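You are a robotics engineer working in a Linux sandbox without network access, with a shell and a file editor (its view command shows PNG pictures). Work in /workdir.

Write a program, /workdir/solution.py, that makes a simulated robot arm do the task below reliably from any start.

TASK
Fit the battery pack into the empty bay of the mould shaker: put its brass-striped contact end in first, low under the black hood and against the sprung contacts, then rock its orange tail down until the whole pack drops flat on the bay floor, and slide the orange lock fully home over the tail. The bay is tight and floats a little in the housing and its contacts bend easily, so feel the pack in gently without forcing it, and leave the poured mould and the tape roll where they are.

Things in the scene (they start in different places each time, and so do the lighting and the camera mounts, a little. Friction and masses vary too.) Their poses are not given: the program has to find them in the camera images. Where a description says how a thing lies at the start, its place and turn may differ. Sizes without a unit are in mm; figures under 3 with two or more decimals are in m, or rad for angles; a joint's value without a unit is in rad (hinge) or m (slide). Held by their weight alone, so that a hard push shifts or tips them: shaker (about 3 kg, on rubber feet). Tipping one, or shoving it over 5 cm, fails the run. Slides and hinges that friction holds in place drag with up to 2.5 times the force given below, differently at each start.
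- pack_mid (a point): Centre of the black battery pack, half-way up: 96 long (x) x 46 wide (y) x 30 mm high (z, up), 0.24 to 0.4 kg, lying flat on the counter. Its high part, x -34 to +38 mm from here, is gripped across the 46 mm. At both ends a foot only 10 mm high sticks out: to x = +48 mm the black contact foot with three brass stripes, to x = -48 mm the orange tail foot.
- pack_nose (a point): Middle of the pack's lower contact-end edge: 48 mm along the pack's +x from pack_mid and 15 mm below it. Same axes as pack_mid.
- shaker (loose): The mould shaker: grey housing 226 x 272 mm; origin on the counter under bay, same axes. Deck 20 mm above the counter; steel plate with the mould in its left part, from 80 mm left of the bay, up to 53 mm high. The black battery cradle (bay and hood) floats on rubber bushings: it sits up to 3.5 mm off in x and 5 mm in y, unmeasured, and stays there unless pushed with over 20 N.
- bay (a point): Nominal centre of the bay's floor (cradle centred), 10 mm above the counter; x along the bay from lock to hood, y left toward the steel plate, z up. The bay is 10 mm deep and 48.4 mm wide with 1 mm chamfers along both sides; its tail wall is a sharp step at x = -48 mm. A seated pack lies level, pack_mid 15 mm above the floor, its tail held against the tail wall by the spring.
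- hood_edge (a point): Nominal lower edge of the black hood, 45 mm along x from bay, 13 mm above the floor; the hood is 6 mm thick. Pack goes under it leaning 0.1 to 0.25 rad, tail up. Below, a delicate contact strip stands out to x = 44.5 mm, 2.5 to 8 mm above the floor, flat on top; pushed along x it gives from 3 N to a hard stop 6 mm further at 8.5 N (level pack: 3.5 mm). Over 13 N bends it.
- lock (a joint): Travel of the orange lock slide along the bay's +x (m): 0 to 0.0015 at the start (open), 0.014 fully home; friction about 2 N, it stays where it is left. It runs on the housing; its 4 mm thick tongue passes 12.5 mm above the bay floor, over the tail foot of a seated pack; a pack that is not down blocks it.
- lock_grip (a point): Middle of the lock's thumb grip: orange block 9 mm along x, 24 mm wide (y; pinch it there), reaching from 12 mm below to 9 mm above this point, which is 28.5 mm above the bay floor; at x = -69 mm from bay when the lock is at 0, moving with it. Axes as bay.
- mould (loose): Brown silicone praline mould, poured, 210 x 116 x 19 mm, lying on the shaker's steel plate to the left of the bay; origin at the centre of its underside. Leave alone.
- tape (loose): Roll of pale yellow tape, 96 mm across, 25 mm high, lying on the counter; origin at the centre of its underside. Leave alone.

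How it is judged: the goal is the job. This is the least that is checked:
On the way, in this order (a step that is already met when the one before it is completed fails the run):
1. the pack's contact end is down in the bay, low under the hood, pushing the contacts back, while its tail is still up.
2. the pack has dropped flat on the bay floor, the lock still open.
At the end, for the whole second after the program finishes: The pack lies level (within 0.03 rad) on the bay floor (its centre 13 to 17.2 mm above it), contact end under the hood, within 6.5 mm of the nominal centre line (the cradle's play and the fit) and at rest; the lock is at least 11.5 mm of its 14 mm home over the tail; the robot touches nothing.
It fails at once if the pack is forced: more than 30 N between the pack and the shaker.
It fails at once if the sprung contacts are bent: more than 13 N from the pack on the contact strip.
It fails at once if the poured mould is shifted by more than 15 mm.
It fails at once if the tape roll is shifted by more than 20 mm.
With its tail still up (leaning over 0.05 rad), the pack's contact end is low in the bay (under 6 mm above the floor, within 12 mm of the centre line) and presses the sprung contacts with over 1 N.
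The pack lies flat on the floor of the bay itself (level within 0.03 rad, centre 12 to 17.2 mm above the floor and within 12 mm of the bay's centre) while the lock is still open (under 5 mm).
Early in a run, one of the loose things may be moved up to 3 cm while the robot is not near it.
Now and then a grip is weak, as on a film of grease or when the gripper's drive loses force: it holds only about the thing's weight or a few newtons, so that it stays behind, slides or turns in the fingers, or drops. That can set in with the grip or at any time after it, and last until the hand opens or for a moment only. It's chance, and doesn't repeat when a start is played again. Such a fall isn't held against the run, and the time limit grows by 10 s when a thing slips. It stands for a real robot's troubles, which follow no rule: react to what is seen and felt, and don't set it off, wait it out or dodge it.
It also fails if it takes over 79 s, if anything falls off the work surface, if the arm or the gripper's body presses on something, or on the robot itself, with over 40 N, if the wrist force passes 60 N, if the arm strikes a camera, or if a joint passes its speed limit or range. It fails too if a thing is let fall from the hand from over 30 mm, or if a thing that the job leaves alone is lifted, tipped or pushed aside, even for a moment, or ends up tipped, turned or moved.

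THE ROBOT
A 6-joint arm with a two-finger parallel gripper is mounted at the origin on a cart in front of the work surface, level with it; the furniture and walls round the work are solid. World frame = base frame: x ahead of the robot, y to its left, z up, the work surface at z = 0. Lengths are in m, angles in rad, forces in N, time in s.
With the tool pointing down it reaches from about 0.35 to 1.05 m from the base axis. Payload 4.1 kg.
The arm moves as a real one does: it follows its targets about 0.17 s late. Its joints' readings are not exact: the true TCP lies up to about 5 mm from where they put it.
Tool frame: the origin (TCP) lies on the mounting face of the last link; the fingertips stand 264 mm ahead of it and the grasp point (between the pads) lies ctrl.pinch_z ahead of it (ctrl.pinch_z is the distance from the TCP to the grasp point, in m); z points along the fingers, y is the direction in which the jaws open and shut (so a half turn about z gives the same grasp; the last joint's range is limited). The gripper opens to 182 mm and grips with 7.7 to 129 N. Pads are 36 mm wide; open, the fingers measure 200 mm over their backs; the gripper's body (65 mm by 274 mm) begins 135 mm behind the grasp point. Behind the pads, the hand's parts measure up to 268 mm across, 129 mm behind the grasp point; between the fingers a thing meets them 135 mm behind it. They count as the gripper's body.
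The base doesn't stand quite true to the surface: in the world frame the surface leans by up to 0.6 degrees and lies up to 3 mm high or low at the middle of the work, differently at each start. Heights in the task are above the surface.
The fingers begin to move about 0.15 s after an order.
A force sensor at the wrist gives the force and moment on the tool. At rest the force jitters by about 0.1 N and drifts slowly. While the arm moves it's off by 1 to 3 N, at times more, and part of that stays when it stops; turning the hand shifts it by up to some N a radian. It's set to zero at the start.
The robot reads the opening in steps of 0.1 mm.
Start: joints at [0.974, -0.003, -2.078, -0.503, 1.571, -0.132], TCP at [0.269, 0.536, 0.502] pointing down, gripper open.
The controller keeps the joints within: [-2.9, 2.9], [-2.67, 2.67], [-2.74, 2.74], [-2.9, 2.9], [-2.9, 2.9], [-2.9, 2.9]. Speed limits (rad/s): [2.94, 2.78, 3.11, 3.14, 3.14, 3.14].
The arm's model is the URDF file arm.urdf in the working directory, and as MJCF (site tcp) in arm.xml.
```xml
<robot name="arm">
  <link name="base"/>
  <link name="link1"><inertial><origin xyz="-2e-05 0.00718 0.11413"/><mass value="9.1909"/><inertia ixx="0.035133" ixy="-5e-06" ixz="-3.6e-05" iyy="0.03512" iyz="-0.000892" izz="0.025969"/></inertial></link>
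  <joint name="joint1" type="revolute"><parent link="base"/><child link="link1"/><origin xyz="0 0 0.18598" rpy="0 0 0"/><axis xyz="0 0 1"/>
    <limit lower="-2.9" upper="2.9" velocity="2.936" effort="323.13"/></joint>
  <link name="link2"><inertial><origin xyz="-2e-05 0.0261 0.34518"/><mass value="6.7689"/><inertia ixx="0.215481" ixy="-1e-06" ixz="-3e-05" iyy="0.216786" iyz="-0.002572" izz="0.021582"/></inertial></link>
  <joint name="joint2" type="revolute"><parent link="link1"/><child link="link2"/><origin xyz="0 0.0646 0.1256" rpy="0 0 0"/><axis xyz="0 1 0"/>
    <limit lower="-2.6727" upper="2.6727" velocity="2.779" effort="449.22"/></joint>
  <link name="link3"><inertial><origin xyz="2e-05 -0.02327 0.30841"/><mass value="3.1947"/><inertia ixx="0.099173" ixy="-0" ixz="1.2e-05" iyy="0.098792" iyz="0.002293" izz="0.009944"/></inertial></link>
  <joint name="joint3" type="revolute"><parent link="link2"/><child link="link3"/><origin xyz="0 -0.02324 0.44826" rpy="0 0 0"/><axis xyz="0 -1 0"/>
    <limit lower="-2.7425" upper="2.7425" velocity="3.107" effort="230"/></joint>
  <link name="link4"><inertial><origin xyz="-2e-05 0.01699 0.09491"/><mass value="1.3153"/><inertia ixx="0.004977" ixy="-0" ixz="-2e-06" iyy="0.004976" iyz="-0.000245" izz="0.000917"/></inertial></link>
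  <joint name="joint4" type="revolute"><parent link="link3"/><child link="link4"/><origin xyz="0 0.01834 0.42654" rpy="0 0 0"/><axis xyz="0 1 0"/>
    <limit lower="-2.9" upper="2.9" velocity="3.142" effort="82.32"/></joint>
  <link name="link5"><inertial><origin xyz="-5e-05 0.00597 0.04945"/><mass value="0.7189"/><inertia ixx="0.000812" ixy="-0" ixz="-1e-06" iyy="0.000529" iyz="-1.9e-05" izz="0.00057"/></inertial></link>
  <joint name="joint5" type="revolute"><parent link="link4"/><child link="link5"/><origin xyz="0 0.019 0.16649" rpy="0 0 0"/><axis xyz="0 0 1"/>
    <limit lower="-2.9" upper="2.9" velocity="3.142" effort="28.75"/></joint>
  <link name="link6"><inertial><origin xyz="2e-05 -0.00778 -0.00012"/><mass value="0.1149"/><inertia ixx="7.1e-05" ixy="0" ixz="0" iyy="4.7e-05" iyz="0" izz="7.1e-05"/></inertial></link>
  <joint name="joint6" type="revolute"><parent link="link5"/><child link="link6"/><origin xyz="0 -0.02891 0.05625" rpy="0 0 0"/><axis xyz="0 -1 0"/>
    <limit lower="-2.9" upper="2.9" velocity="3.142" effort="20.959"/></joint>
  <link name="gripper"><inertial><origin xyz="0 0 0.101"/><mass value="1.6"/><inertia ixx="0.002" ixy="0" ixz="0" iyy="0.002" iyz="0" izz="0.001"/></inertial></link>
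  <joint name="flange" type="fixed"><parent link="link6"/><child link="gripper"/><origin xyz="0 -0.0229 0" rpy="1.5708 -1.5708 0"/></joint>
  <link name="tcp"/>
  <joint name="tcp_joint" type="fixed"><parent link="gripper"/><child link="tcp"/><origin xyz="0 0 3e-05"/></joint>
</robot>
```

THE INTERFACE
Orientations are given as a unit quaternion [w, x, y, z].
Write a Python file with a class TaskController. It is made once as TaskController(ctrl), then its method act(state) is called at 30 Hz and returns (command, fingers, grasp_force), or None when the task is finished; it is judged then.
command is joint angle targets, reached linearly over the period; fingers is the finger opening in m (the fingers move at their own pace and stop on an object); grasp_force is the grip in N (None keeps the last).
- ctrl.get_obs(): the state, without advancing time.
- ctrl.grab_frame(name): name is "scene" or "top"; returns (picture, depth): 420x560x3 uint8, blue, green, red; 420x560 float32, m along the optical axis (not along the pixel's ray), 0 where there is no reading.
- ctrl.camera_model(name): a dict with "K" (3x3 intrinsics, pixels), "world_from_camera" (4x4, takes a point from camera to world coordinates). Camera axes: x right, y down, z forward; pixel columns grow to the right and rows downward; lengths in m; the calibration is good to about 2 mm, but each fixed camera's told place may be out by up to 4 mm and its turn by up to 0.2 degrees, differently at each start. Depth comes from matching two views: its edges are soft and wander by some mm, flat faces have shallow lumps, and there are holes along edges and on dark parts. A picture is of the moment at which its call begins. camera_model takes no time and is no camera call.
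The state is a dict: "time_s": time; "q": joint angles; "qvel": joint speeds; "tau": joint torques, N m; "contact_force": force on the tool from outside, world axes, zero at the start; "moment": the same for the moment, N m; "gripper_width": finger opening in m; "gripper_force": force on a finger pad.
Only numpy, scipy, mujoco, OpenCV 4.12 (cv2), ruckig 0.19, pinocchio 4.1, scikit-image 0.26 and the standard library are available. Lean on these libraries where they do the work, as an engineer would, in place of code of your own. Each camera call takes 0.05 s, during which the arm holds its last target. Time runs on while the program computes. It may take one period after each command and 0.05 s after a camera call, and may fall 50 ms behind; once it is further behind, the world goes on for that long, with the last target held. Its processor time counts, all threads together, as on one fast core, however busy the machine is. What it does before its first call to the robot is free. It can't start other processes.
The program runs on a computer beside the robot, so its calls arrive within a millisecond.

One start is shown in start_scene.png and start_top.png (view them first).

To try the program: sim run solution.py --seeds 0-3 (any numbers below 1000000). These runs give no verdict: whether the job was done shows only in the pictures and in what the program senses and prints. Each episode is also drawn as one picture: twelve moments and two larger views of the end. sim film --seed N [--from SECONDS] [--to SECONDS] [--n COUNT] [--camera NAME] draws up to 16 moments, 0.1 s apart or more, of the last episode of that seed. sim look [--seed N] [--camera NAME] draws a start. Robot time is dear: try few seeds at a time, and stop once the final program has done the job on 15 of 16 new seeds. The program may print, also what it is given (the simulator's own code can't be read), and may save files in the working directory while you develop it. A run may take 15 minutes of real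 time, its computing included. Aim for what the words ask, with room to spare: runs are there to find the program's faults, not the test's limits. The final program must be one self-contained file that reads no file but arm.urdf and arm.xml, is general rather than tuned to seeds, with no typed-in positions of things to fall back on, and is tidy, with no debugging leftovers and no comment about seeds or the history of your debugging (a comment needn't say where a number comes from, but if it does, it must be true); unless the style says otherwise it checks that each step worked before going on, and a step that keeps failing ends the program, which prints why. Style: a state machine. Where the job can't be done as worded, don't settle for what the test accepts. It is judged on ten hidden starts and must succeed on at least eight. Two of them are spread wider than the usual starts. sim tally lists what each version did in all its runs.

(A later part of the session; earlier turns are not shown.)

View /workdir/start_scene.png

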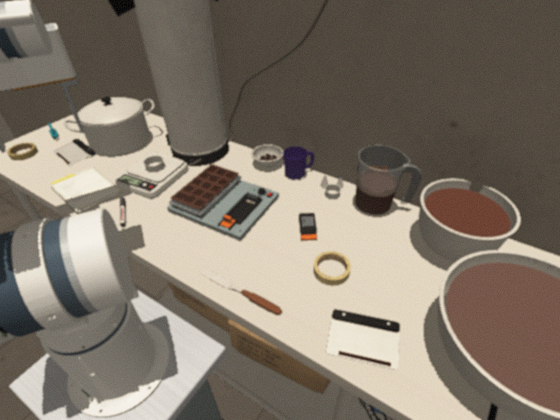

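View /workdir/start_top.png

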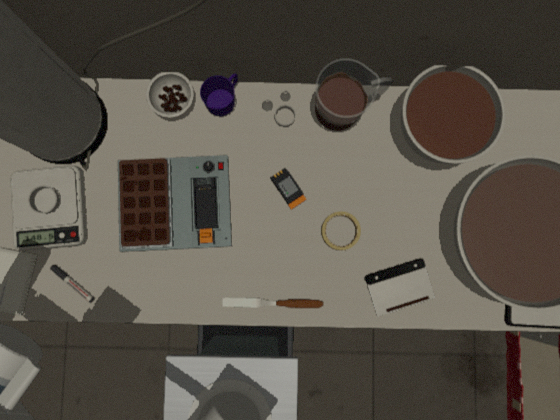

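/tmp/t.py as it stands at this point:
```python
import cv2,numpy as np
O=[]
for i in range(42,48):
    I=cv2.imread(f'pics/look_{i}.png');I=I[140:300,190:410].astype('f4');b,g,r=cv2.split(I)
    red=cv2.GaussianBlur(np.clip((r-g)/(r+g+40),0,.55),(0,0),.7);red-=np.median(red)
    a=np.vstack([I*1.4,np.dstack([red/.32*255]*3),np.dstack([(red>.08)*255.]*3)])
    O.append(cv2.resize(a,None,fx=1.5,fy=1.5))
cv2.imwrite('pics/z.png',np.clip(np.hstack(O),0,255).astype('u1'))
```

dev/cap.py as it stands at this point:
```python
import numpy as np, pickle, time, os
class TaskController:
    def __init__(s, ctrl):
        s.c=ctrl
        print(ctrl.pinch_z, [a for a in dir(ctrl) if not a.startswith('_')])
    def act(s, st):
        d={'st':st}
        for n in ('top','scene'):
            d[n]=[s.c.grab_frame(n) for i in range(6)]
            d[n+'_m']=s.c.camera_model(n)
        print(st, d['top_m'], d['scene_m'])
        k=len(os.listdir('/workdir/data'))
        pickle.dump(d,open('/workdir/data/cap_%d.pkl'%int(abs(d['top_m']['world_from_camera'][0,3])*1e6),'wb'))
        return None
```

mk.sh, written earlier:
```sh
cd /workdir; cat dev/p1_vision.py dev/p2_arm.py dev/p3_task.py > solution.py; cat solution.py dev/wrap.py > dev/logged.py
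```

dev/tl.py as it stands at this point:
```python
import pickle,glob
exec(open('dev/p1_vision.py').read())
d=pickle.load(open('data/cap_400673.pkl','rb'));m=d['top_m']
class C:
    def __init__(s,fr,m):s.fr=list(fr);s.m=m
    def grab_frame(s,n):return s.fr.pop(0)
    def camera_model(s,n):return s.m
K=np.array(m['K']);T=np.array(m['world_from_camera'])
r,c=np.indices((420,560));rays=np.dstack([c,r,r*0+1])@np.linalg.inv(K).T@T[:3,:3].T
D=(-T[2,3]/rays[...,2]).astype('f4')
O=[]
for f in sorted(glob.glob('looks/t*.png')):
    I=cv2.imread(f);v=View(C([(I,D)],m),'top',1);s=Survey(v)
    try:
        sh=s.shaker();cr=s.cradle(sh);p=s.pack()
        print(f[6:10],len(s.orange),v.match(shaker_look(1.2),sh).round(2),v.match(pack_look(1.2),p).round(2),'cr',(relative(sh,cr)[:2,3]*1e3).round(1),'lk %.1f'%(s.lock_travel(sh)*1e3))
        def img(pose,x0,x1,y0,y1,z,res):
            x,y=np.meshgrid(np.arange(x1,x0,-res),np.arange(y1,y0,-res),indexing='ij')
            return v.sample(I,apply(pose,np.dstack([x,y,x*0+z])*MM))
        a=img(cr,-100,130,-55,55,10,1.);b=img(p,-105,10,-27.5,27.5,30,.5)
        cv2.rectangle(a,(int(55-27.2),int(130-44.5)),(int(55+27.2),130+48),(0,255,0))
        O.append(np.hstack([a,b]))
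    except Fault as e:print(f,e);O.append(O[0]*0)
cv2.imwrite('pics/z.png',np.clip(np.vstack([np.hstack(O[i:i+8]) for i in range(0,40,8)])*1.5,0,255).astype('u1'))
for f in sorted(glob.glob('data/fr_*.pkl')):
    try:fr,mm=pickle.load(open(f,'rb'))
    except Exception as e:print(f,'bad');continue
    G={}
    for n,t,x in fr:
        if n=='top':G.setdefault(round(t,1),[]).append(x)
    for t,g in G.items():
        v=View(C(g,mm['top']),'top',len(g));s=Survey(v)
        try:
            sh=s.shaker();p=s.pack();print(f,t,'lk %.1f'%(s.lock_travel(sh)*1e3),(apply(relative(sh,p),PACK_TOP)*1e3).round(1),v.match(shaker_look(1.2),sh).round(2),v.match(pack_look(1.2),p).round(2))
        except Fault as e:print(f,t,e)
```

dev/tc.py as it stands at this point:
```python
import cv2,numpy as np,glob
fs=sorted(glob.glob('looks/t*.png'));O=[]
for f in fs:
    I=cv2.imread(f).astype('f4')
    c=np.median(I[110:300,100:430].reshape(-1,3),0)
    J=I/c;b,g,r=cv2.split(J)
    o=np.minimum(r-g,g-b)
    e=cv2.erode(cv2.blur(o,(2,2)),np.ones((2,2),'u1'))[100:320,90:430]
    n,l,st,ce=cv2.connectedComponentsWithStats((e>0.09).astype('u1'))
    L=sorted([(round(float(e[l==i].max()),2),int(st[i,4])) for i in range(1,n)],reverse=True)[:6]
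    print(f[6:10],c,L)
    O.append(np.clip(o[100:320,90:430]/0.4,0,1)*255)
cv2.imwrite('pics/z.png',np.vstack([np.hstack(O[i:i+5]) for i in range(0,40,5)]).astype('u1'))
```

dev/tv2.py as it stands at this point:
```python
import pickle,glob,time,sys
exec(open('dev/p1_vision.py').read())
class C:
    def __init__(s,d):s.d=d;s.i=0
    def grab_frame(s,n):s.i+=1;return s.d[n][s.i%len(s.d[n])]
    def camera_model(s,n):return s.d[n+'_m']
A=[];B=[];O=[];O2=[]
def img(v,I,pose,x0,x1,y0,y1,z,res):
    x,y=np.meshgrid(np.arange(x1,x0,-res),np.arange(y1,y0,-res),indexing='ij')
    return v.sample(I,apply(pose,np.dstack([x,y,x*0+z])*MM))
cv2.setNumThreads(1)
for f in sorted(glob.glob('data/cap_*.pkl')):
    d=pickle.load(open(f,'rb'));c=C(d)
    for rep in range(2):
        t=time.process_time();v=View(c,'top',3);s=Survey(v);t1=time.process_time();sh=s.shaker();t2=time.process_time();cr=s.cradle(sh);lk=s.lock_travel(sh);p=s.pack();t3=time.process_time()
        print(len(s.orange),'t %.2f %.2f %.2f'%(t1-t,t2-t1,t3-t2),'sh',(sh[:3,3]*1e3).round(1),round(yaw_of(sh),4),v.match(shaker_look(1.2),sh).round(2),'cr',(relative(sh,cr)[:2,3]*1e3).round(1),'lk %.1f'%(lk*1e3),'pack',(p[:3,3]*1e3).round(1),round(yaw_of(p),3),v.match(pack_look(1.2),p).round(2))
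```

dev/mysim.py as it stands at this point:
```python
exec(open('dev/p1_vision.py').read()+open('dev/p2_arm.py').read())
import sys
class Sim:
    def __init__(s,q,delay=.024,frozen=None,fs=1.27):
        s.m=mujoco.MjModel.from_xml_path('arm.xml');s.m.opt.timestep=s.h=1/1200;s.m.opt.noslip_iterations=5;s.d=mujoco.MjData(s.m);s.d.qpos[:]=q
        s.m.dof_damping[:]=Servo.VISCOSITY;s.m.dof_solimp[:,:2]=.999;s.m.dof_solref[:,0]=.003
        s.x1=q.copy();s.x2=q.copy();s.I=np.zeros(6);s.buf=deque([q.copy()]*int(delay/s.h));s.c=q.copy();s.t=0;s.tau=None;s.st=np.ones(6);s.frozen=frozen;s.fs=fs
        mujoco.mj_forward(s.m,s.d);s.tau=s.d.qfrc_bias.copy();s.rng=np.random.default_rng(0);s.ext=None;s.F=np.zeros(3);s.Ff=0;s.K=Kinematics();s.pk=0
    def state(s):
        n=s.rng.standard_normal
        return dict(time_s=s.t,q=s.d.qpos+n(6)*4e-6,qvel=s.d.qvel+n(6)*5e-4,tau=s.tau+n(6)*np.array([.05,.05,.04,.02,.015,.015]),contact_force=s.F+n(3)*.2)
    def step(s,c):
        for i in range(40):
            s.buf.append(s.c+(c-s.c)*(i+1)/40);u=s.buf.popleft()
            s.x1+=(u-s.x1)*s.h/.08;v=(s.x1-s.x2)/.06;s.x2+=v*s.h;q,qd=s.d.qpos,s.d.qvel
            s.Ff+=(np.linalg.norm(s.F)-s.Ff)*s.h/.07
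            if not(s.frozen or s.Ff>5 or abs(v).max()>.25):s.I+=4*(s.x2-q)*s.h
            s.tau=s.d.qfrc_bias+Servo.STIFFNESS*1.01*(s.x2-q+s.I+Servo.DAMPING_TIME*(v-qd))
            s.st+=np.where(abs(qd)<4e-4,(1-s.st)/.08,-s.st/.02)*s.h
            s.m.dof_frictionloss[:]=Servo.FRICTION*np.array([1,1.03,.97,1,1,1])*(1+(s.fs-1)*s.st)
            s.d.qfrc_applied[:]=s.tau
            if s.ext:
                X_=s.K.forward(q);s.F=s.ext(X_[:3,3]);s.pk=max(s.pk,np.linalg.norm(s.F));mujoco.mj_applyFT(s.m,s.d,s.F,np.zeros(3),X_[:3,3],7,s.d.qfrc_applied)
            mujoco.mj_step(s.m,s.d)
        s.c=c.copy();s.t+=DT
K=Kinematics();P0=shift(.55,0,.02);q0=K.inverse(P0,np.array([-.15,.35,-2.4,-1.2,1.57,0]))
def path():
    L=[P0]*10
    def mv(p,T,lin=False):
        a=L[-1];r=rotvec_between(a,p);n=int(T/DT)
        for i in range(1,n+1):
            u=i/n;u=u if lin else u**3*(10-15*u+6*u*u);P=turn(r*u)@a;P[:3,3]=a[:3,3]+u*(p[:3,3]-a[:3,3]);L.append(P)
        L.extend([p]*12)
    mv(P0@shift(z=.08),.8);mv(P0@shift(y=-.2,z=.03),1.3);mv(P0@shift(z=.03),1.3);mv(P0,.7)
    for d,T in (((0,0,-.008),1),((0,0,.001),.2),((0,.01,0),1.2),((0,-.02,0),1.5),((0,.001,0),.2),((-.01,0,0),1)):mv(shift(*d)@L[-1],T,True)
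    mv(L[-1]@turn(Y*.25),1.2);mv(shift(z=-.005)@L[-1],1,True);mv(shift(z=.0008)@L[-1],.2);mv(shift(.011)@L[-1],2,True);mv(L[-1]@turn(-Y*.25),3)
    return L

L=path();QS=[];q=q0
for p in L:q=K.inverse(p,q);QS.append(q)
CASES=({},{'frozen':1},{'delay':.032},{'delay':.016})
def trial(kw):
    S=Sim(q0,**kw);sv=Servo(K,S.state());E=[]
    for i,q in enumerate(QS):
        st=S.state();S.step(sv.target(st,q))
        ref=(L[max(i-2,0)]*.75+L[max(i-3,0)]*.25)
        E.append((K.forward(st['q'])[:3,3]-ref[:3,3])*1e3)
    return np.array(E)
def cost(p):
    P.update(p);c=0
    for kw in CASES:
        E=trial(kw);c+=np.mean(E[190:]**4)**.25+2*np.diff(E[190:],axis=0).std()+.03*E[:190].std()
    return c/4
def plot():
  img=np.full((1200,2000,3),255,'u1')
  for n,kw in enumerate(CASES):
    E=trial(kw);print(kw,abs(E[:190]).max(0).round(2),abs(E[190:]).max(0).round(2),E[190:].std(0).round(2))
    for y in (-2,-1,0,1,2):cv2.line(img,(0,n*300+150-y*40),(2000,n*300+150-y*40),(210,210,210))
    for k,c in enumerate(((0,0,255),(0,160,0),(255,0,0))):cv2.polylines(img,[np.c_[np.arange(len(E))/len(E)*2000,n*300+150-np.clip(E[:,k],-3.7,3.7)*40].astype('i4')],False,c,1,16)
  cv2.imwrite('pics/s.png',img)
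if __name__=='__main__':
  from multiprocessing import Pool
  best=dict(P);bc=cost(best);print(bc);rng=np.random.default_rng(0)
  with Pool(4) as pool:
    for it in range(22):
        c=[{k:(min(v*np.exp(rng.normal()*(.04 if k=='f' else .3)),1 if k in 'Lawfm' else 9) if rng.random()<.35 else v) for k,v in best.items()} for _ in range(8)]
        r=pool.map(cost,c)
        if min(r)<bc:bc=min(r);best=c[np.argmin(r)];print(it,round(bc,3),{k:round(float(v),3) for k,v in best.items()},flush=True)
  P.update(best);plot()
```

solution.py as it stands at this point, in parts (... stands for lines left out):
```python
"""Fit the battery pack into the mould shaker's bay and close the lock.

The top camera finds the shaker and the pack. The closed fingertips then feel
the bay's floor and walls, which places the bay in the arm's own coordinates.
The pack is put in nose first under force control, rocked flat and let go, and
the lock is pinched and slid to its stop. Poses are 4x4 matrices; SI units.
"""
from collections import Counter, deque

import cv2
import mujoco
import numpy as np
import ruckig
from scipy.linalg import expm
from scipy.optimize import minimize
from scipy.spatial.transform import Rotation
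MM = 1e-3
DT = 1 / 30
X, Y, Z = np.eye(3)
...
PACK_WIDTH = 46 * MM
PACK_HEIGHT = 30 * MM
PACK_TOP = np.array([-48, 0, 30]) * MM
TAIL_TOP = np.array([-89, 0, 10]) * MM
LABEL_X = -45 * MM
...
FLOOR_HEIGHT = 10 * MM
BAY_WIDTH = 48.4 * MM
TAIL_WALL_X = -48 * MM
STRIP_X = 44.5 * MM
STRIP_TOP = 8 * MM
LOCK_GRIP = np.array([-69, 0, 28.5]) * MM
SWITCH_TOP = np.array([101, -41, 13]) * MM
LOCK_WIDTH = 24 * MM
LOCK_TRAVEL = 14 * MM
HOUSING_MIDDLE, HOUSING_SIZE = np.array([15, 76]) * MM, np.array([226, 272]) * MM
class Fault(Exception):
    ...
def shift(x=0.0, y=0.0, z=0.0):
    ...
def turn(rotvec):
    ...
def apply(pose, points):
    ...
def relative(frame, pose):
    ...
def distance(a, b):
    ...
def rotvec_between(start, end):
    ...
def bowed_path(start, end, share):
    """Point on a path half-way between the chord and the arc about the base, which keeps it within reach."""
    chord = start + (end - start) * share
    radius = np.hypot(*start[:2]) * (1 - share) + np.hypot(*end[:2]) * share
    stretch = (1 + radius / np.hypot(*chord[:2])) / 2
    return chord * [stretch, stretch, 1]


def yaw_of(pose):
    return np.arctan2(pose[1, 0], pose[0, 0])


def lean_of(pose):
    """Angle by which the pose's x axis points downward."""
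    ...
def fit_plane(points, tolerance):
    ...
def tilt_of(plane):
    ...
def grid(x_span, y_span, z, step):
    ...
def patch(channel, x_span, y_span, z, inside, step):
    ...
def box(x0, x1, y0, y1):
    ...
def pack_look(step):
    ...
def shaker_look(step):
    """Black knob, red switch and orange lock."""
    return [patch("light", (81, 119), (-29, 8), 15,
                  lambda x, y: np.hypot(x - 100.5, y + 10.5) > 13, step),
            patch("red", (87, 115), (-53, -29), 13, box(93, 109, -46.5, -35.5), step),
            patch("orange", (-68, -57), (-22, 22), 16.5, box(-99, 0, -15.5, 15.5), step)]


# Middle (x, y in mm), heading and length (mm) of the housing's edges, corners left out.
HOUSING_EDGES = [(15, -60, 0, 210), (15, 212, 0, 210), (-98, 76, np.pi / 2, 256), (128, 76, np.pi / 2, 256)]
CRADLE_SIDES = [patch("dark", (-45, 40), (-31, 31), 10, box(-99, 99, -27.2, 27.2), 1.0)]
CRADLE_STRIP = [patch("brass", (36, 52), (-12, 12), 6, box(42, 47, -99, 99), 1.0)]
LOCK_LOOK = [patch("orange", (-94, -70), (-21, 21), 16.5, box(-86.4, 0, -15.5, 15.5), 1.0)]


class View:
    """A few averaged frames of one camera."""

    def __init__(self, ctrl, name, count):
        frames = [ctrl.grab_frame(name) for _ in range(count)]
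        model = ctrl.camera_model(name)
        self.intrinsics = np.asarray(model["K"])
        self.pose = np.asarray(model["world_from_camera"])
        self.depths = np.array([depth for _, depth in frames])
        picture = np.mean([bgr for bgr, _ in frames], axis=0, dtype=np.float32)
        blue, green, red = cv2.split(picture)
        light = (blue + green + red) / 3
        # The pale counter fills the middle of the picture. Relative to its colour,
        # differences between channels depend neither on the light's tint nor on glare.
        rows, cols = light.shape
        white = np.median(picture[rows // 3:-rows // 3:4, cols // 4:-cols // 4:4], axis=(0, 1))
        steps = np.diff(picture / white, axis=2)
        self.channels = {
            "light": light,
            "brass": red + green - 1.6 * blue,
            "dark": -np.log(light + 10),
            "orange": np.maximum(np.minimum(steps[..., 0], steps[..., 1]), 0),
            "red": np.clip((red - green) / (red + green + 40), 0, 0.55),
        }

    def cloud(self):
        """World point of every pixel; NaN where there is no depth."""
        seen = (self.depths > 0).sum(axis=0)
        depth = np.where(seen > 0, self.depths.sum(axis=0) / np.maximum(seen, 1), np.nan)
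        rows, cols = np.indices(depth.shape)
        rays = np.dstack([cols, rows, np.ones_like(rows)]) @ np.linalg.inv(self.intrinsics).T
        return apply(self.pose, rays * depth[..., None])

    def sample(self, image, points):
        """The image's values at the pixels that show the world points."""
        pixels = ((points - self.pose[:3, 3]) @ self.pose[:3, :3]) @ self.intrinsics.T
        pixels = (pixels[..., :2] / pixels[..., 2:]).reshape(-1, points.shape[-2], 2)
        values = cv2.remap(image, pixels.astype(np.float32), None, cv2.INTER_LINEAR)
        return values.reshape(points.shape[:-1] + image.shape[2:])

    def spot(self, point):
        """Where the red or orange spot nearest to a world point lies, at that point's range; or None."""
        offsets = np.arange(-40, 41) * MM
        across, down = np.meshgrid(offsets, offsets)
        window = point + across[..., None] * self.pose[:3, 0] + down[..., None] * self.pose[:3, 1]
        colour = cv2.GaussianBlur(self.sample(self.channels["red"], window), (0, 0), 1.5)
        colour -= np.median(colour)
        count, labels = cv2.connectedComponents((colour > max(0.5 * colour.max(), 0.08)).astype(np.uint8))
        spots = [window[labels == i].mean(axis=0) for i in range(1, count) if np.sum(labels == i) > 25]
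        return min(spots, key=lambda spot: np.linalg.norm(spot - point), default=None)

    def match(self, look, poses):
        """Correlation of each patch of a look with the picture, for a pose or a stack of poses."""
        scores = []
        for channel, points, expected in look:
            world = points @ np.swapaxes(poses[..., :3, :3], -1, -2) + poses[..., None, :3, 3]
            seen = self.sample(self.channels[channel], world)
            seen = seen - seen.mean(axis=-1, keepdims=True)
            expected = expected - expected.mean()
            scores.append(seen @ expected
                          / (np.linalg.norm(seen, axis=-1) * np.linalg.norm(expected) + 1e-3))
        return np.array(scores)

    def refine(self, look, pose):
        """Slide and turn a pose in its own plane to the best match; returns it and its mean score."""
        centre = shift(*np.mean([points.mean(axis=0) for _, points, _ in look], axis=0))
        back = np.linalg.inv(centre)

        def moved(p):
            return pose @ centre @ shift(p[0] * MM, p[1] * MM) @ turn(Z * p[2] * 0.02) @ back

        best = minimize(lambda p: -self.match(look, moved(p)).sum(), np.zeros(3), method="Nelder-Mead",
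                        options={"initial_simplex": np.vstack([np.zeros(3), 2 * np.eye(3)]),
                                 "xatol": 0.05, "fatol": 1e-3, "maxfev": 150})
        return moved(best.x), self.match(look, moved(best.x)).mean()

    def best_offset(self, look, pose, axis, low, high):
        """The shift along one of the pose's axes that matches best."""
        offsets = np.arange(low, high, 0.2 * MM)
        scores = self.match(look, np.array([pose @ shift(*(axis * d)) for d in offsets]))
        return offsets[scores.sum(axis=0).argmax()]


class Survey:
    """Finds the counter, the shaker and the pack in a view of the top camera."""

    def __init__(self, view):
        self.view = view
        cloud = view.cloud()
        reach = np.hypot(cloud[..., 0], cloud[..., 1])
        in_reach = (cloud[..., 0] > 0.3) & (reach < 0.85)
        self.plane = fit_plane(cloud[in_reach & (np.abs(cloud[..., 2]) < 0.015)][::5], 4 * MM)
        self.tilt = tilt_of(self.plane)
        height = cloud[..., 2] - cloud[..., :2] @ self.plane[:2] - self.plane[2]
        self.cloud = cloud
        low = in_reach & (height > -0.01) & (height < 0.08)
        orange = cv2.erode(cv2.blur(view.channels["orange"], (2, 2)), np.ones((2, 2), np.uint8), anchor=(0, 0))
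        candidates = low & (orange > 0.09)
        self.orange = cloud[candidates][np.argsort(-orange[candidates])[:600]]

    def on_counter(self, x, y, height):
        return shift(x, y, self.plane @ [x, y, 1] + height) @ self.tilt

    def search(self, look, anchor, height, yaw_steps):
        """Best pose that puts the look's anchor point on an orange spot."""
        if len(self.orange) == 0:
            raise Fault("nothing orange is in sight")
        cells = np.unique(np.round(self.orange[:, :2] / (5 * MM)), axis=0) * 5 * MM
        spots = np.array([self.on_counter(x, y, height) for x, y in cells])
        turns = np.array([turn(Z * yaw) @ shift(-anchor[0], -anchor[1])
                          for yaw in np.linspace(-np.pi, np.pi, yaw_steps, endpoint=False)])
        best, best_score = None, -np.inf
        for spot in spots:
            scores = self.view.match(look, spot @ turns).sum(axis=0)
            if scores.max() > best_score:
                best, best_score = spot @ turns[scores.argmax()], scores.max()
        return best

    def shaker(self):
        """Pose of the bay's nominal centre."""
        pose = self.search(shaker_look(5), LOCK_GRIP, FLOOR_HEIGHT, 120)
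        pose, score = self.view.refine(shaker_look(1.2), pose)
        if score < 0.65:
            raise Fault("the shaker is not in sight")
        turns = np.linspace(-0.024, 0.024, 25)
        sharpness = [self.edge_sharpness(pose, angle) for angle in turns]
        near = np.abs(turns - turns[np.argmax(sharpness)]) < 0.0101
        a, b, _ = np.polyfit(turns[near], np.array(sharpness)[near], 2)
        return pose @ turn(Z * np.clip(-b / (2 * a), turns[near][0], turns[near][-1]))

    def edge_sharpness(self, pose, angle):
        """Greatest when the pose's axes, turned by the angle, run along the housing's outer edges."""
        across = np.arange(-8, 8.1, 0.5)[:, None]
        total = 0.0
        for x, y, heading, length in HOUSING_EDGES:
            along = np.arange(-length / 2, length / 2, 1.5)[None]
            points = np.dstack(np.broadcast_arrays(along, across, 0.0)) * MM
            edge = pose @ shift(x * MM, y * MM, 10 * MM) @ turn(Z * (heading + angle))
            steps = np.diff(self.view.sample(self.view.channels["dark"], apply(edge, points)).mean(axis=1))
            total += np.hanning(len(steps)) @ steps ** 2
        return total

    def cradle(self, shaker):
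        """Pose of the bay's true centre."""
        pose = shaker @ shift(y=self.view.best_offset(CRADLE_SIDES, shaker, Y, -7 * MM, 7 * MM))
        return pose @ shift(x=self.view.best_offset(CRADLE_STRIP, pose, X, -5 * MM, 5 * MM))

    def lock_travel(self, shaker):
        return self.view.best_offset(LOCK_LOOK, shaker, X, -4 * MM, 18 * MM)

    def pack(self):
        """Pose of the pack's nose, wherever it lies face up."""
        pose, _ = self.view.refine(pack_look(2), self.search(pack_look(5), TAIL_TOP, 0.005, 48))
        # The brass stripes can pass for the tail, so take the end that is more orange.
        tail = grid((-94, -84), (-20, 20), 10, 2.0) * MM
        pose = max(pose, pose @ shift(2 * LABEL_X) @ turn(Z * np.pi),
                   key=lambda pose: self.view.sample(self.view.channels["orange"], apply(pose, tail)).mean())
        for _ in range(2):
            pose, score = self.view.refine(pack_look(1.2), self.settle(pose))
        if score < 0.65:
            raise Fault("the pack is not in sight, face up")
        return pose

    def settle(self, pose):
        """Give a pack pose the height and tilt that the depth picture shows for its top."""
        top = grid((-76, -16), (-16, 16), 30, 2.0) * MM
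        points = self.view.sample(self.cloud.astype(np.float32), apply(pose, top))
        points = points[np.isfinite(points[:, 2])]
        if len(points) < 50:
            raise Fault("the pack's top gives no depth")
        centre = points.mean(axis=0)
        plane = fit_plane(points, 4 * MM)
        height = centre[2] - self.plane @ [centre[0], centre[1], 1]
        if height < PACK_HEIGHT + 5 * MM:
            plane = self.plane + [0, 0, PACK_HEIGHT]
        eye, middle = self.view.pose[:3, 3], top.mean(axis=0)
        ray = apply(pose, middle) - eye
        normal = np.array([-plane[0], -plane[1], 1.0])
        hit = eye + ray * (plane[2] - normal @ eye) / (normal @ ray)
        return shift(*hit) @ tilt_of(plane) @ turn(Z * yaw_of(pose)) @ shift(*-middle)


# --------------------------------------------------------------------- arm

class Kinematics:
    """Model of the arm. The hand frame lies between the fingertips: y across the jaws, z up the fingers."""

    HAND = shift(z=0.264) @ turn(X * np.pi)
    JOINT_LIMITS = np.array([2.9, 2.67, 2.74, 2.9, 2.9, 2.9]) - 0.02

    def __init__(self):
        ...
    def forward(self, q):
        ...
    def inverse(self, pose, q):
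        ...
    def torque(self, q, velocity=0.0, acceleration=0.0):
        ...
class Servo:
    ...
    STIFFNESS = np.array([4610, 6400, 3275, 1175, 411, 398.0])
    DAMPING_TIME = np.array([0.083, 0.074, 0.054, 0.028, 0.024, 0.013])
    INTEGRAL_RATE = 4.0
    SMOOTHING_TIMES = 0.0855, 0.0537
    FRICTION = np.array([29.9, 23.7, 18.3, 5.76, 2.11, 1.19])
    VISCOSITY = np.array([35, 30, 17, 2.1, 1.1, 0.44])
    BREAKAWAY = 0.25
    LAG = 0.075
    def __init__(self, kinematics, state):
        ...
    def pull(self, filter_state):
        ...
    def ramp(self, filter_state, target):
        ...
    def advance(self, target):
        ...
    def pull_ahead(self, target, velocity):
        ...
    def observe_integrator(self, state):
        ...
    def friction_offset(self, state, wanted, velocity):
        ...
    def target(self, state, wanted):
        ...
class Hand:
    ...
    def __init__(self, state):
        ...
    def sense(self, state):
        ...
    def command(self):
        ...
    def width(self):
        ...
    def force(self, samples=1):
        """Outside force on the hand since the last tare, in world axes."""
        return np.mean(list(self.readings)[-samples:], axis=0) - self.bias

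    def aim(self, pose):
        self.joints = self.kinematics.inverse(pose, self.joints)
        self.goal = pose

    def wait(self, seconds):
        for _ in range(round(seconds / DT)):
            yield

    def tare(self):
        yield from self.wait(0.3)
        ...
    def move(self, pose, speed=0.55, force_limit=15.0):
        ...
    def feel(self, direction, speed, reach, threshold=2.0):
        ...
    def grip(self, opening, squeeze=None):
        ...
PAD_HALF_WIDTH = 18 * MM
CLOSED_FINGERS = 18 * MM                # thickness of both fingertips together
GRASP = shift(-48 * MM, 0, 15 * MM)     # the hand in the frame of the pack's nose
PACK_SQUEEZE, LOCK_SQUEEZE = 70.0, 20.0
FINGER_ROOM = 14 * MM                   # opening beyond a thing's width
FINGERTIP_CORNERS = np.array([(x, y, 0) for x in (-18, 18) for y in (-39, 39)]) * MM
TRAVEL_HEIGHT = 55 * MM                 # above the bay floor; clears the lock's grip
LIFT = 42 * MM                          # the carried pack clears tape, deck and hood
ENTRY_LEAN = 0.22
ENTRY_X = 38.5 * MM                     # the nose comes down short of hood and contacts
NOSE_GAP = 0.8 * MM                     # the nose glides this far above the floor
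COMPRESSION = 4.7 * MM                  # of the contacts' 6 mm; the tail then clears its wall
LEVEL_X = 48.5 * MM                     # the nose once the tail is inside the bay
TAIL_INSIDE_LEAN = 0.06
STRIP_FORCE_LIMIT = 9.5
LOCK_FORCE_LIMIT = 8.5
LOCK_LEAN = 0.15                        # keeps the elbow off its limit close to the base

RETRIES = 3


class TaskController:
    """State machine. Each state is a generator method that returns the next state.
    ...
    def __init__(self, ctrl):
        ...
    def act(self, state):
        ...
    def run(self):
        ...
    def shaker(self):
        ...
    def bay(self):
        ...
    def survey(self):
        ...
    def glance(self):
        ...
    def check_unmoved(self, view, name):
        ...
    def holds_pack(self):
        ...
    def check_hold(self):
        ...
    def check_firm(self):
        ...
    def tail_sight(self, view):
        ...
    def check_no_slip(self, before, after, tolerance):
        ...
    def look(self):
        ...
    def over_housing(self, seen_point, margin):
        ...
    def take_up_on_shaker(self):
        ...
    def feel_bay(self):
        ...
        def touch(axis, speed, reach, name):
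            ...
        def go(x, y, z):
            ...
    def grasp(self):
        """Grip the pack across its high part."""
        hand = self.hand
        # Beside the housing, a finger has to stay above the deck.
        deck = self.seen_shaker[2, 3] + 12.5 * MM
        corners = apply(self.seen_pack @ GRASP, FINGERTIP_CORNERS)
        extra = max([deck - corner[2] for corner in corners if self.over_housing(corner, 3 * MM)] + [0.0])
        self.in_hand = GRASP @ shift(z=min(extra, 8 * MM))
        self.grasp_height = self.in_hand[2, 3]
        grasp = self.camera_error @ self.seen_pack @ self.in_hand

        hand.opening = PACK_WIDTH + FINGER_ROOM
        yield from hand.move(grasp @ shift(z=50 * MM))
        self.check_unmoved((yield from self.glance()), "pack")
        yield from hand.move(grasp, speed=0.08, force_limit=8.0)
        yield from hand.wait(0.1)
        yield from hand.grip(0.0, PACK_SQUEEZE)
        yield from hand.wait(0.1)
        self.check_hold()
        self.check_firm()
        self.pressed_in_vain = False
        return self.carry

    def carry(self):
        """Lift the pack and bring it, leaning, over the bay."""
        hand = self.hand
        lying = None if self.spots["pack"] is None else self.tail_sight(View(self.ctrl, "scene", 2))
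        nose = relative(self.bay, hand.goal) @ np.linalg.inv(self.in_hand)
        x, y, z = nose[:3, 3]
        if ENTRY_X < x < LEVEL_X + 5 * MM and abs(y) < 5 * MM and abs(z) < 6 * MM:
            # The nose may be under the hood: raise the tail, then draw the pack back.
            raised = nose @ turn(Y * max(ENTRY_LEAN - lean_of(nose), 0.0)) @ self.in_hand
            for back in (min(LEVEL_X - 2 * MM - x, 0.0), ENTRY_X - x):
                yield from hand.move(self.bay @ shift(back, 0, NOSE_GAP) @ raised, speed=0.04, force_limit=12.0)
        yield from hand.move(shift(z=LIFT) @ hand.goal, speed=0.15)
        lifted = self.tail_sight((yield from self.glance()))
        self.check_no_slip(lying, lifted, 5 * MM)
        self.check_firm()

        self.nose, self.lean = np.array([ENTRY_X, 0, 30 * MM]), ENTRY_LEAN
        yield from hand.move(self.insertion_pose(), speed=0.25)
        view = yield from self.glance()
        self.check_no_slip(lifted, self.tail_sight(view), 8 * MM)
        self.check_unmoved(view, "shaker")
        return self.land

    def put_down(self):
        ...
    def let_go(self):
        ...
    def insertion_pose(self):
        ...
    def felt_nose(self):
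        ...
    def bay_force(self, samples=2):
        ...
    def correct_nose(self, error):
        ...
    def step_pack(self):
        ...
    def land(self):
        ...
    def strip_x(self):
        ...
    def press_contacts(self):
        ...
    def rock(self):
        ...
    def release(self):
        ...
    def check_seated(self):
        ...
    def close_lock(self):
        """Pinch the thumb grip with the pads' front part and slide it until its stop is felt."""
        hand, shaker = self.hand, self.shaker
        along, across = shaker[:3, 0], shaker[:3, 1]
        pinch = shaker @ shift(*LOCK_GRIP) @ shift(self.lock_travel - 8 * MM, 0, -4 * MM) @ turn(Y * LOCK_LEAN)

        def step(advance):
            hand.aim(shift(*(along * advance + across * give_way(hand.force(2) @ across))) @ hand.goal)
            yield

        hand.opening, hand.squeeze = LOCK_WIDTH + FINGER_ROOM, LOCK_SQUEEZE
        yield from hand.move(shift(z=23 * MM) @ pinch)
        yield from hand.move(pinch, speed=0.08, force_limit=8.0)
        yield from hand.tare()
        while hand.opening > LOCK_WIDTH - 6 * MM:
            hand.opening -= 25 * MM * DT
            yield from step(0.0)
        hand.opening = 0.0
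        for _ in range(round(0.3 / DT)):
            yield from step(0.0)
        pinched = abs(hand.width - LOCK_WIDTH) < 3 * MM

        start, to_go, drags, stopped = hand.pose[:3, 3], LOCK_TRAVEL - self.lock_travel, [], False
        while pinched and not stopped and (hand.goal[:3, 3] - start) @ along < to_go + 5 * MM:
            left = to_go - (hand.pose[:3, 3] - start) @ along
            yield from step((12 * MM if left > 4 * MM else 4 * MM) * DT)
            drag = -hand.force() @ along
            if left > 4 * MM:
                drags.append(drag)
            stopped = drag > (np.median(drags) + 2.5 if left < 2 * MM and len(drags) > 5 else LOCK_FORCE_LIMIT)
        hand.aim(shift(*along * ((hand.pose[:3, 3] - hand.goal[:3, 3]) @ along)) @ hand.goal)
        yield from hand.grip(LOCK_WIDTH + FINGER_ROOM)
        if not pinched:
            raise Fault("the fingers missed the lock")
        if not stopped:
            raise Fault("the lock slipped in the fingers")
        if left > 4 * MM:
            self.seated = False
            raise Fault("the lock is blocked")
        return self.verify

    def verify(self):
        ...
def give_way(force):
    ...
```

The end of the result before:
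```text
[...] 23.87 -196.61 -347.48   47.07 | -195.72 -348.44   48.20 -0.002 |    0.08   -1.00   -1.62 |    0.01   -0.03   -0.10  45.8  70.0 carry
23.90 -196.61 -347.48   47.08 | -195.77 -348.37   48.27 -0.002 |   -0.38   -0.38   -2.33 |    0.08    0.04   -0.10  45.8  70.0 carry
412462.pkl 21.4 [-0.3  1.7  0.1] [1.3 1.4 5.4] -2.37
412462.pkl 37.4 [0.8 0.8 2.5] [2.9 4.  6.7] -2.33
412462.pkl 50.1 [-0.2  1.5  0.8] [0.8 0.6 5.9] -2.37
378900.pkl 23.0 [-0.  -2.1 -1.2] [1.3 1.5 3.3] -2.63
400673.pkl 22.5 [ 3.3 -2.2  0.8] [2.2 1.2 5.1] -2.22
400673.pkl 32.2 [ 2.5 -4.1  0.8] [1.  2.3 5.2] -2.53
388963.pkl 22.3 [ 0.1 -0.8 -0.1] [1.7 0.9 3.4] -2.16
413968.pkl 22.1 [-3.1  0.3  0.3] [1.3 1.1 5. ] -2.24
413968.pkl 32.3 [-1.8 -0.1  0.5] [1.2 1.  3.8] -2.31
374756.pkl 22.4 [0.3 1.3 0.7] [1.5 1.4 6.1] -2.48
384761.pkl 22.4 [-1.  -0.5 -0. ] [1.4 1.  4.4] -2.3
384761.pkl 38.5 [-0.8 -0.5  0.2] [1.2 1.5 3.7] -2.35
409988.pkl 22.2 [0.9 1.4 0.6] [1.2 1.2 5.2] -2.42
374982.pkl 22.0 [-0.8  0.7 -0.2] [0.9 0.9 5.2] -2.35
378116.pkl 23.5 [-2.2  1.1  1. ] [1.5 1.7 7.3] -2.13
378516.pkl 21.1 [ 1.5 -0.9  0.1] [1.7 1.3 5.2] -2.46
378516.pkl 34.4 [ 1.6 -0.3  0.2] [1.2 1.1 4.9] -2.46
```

```bash
cd /workdir && cat > /tmp/t.py <<'E'
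import pickle,glob
exec(open('solution.py').read())
d=pickle.load(open('data/cap_400673.pkl','rb'));m=d['top_m']
class C:
    def __init__(s,fr,m):s.fr=list(fr);s.m=m
    def grab_frame(s,n):return s.fr.pop(0)
    def camera_model(s,n):return s.m
K=np.array(m['K']);T=np.array(m['world_from_camera'])
r,c=np.indices((420,560));rays=np.dstack([c,r,r*0+1])@np.linalg.inv(K).T@T[:3,:3].T
D=(-T[2,3]/rays[...,2]).astype('f4');R=[]
for f in sorted(glob.glob('looks/t*.png')):
    I=cv2.imread(f);v=View(C([(I,D)],m),'top',1);s=Survey(v);p=s.pack();sh=s.shaker()
    # the counter's front edge, to take out the camera's wander
    col=I[250:400,300:330].astype(float).mean((1,2));e=250+np.argmin(np.diff(col));ex=s.cloud[e,315,0]
    g=apply(p,PACK_TOP);R.append([g[0]-ex,g[1],yaw_of(p),sh[0,3]-ex,sh[1,3],yaw_of(sh),ex])
R=np.array(R);ex=np.median(R[:,6]);R[:,[0,3]]+=ex;print('edge',ex)
print(np.percentile(R,[0,10,50,90,100],axis=0).round(3));rr=np.hypot(R[:,0],R[:,1]);print(np.sort(rr).round(3));print(R[np.argsort(rr)[:6],:3].round(3))
k=Kinematics();q=np.array([0.974, -0.003, -2.078, -0.503, 1.571, -0.132]);q=k.inverse(shift(.45,.3,.1),q);q=k.inverse(shift(.5,0,.02),q);q=k.inverse(shift(.45,-.2,.02),q)
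for rad in np.arange(.46,.34,-.01):
    try:q=k.inverse(shift(rad*.85,-rad*.527,.013),q);print(round(rad,2),q[2].round(3))
    except Fault as e:print(rad,e);break
E
python /tmp/t.py
```

```text
edge 0.23550255777365864
[[ 0.315 -0.374 -0.826  0.485 -0.11  -0.168  0.211]
 [ 0.393 -0.317 -0.662  0.495 -0.068 -0.129  0.219]
 [ 0.546 -0.232  0.097  0.531  0.046  0.015  0.236]
 [ 0.608 -0.155  0.678  0.565  0.095  0.165  0.257]
 [ 0.664 -0.108  0.908  0.574  0.132  0.214  0.331]]
[0.341 0.413 0.414 0.419 0.439 0.481 0.485 0.494 0.5   0.503 0.507 0.521
 0.522 0.523 0.527 0.527 0.554 0.566 0.572 0.592 0.596 0.598 0.601 0.618
 0.632 0.634 0.637 0.637 0.639 0.643 0.646 0.647 0.651 0.657 0.657 0.66
 0.666 0.685 0.685 0.697]
[[ 0.315 -0.13  -0.42 ]
 [ 0.363 -0.197  0.422]
 [ 0.364 -0.199  0.178]
 [ 0.362 -0.211 -0.122]
 [ 0.397 -0.187 -0.154]
 [ 0.415 -0.243 -0.729]]
0.46 -2.609
0.45 -2.633
0.44 -2.657
0.43 -2.681
0.42 -2.705
0.41 the pose is out of the arm's reach
```

```bash
cd /workdir && sed -i 's/print(R\[np.argsort(rr)\[:6\],:3\].round(3))/[print(sorted(glob.glob("looks\/t*.png"))[i],R[i].round(3)) for i in np.argsort(rr)[:6]]/' /tmp/t.py && python /tmp/t.py | grep looks
```

```text
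looks/t211.png [ 0.315 -0.13  -0.42   0.485  0.057  0.069  0.331]
looks/t227.png [ 0.363 -0.197  0.422  0.559 -0.075 -0.015  0.226]
looks/t206.png [ 0.364 -0.199  0.178  0.495 -0.011 -0.044  0.228]
looks/t218.png [ 0.362 -0.211 -0.122  0.496  0.007  0.079  0.25 ]
looks/t222.png [ 0.397 -0.187 -0.154  0.532  0.105  0.162  0.236]
looks/t230.png [ 0.415 -0.243 -0.729  0.527 -0.035  0.214  0.243]
```

```bash
cd /workdir && ls data/cap_* > /tmp/old; for s in 227 206 218; do sim run dev/cap.py --seeds $s | head -1; done; ls data/cap_* | grep -vf /tmp/old > /tmp/new; sed "s#sorted(glob.glob('data/cap_\*.pkl'))#open('/tmp/new').read().split()#; s#range(2):#range(1):#" dev/tv2.py > /tmp/t2.py; echo "        g=apply(p,PACK_TOP);print(f,g,np.hypot(*g[:2]))" >> /tmp/t2.py; python /tmp/t2.py
```

```text
seed 227: ran (1.9 s)
seed 206: ran (1.9 s)
seed 218: ran (1.9 s)
287 t 0.07 0.16 0.15 sh [493.4  -7.8  14.9] 0.0611 [0.82 0.92 0.95] cr [-0.4 -4. ] lk 1.2 pack [ 399.9 -232.7    6.8] -0.142 [0.93 0.92]
data/cap_377634.pkl [ 0.35259926 -0.2257466   0.03714831] 0.4186738206696599
242 t 0.05 0.14 0.14 sh [493.2 -46.7   5.1] -0.0543 [0.84 0.92 0.95] cr [ 1.2 -2.6] lk 1.4 pack [ 401.5 -228.4   -4.8] 0.168 [0.93 0.92]
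data/cap_379207.pkl [ 0.3540373  -0.23638934  0.02504297] 0.4257021594881084
437 t 0.04 0.22 0.19 sh [ 549.4 -111.5   13.2] -0.0403 [0.86 0.91 0.93] cr [1.4 3.6] lk 0.4 pack [ 392.4 -209.2    3. ] 0.399 [0.93 0.91]
data/cap_386292.pkl [ 0.34828425 -0.22809741  0.0330477 ] 0.4163296102907028
```

```bash
cd /workdir && python - <<'E'
exec(open('dev/ed.py').read())
sub('dev/p1_vision.py',[('in_reach = (cloud[..., 0] > 0.3) & (reach < 0.85)','in_reach = (cloud[..., 0] > 0.24) & (reach < 0.85)'),
('''def yaw_of(pose):''','''def bearing_of(pose):
    return np.arctan2(pose[1, 3], pose[0, 3])


def yaw_of(pose):''')])
sub('dev/p2_arm.py',[('''    def wait(self, seconds):''','''    def lean_to_reach(self, pose, least=0.0):
        """Close to the base the elbow nears its limit; the least lean about the jaws' axis that gives it room."""
        guess = self.joints + np.eye(6)[0] * (bearing_of(pose) - bearing_of(self.goal))
        for lean in np.arange(least, 0.36, 0.05):
            with suppress(Fault):
                if abs(self.kinematics.inverse(pose @ turn(Y * lean), guess)[2]) < Kinematics.ROOMY_ELBOW:
                    break
        return lean

    def wait(self, seconds):'''),
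('''2.9, 2.9, 2.9]) - 0.02
''','''2.9, 2.9, 2.9]) - 0.02
    ROOMY_ELBOW = 2.68
''')])
sub('dev/p1_vision.py',[('from collections import Counter, deque\n','from collections import Counter, deque\nfrom contextlib import suppress\n')])
sub('dev/p3_task.py',[('''        # Beside the housing, a finger has to stay above the deck.
''','''        lean = hand.lean_to_reach(self.camera_error @ self.seen_pack @ GRASP)
        # Beside the housing, a finger has to stay above the deck.
'''),
('''        self.in_hand = GRASP @ shift(z=min(extra, 8 * MM))
''','''        self.in_hand = GRASP @ shift(z=min(extra + PAD_HALF_WIDTH * np.sin(lean), 8 * MM)) @ turn(Y * lean)
'''),
('''shift(self.lock_travel - 8 * MM, 0, -4 * MM) @ turn(Y * LOCK_LEAN)
''','''shift(self.lock_travel - 8 * MM, 0, -4 * MM)
        pinch = pinch @ turn(Y * hand.lean_to_reach(pinch, LOCK_LEAN))
'''),
('LOCK_LEAN = 0.15                        # keeps the elbow off its limit close to the base','LOCK_LEAN = 0.15'),
('yield from hand.move(shift(z=LIFT) @ hand.goal, speed=0.15)','yield from hand.move(shift(z=LIFT) @ hand.goal, speed=0.15, force_limit=22.0)'),
])
E
sh dev/mk.sh; cat > dev/reach2.py <<'E'
import time
exec(open('solution.py').read())
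q=np.array([0.974, -0.003, -2.078, -0.503, 1.571, -0.132]);st=dict(q=q,time_s=0,gripper_width=.1,contact_force=np.zeros(3))
def go(h,ps):
    q3=v=0
    for p,sp in ps:
        last=h.joints
        for _ in h.move(p,speed=sp):
            q3=max(q3,-h.joints[2]);v=max(v,(abs(h.joints-last)/DT/[2.94,2.78,3.11,3.14,3.14,3.14]).max());last=h.joints
    return q3,v
for r in(.36,.38,.40,.42,.44,.55,.72):
  for az in(-.35,-.6):
    out=[]
    for yaw in(-1,-.5,0,.4,.7,1):
      res=[]
      for frm in(0,1):
        h=Hand(st);home=h.goal
        if frm:go(h,[(shift(.5,0,.065),.55)])
        P=shift(r*np.cos(az),r*np.sin(az),0)@turn(Z*yaw)@shift(.048)
        t=time.process_time();l=h.lean_to_reach(P@GRASP);t=time.process_time()-t
        ih=GRASP@shift(z=.018*np.sin(l))@turn(Y*l);g=P@ih;B=shift(.48,0,.01)
        try:
            a=go(h,[(g@shift(z=.05),.55),(g,.08),(shift(z=LIFT)@g,.15),(B@shift(ENTRY_X,0,.03)@turn(Y*.22)@ih,.25),(shift(z=LIFT)@g,.25),(g,.05),(shift(z=.085)@g,.55),(home,.55)]);res.append('%.2f/%.2f/%.2f'%(l,*a))
        except Fault:res.append('%.2f/ FAIL   '%l)
      out.append(res[0] if res[0][:4]==res[1][:4] and ('F' in res[0])==('F' in res[1]) else str(res))
    print(r,az,' '.join(out),'%.3f'%t)
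for x in(.42,.44,.46,.48,.53):
    h=Hand(st);home=h.goal;B=shift(x,0,.01)
    try:a=go(h,[(B@shift(z=.065),.55),(B@shift(-.035,0,.003),.1)])
    except Fault:a='FAIL'
    h=Hand(st);go(h,[(B@shift(-.018,0,.1),.55)]) if x>.43 else 0;p=B@shift(*LOCK_GRIP)@shift(-.008,0,-.004);l=h.lean_to_reach(p,.15);p=p@turn(Y*l)
    try:b=go(h,[(shift(z=.023)@p,.55),(p,.08),(shift(.014,0,.07)@p,.55),(home,.55)])
    except Fault:b='FAIL'
    print(x,a,l,b)
E
python dev/reach2.py
```

```text
0.36 -0.35 0.25/2.66/0.47 0.20/2.67/0.56 0.25/2.64/0.52 0.30/2.64/0.48 0.35/2.67/0.46 0.35/ FAIL    0.095
0.36 -0.6 0.25/2.63/0.56 0.20/2.67/0.61 0.25/2.66/0.57 0.35/2.66/0.53 0.35/ FAIL    0.35/ FAIL    0.090
0.38 -0.35 0.20/2.65/0.46 0.15/2.67/0.54 0.15/2.68/0.52 0.20/2.67/0.50 0.30/2.66/0.46 0.35/2.71/0.44 0.079
0.38 -0.6 0.15/2.68/0.56 0.15/2.67/0.60 0.20/2.65/0.57 0.25/2.67/0.54 0.35/2.69/0.51 0.35/ FAIL    0.080
0.4 -0.35 0.15/2.64/0.45 0.10/2.67/0.53 0.10/2.67/0.51 0.15/2.66/0.49 0.20/2.66/0.47 0.30/2.68/0.44 0.046
0.4 -0.6 0.10/2.67/0.55 0.10/2.67/0.59 0.15/2.65/0.56 0.20/2.65/0.54 0.30/2.66/0.51 0.35/ FAIL    0.064
0.42 -0.35 0.05/2.67/0.44 0.05/2.66/0.51 0.05/2.67/0.51 0.05/2.67/0.50 0.10/2.66/0.49 0.15/2.67/0.47 0.001
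0.42 -0.6 0.05/2.67/0.55 0.05/2.66/0.58 0.05/2.67/0.57 0.10/2.66/0.55 0.15/2.67/0.54 0.35/2.68/0.48 0.016
0.44 -0.35 0.00/2.66/0.43 0.00/2.66/0.50 0.00/2.66/0.50 0.00/2.66/0.50 0.00/2.66/0.50 0.00/2.66/0.50 0.000
0.44 -0.6 0.00/2.66/0.54 0.00/2.66/0.57 0.00/2.66/0.57 0.00/2.66/0.57 0.00/2.66/0.57 0.00/2.66/0.57 0.012
0.55 -0.35 0.00/2.44/0.40 0.00/2.44/0.43 0.00/2.44/0.43 0.00/2.44/0.43 0.00/2.44/0.43 0.00/2.44/0.43 0.003
0.55 -0.6 0.00/2.49/0.49 0.00/2.49/0.49 0.00/2.49/0.49 0.00/2.49/0.49 0.00/2.49/0.49 0.00/2.49/0.49 0.001
0.72 -0.35 0.00/2.35/0.38 0.00/2.35/0.38 0.00/2.35/0.38 0.00/2.35/0.38 0.00/2.35/0.38 0.00/2.35/0.38 0.001
0.72 -0.6 0.00/2.35/0.43 0.00/2.35/0.43 0.00/2.35/0.43 0.00/2.35/0.43 0.00/2.35/0.43 0.00/2.35/0.43 0.001
0.42 FAIL 0.25 (np.float64(2.6487174543682586), np.float64(0.470834672425738))
0.44 FAIL 0.2 (np.float64(2.649979576837025), np.float64(0.46317005250790505))
0.46 (np.float64(2.6931175553502857), np.float64(0.42343488491414)) 0.15 (np.float64(2.650465287612919), np.float64(0.4557156474179016))
0.48 (np.float64(2.6451818426758114), np.float64(0.4099826316128814)) 0.15 (np.float64(2.6044109124251933), np.float64(0.44246995783445836))
0.53 (np.float64(2.5243449390753425), np.float64(0.38228969259416906)) 0.15 (np.float64(2.486932944220897), np.float64(0.40978033091494415))
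```

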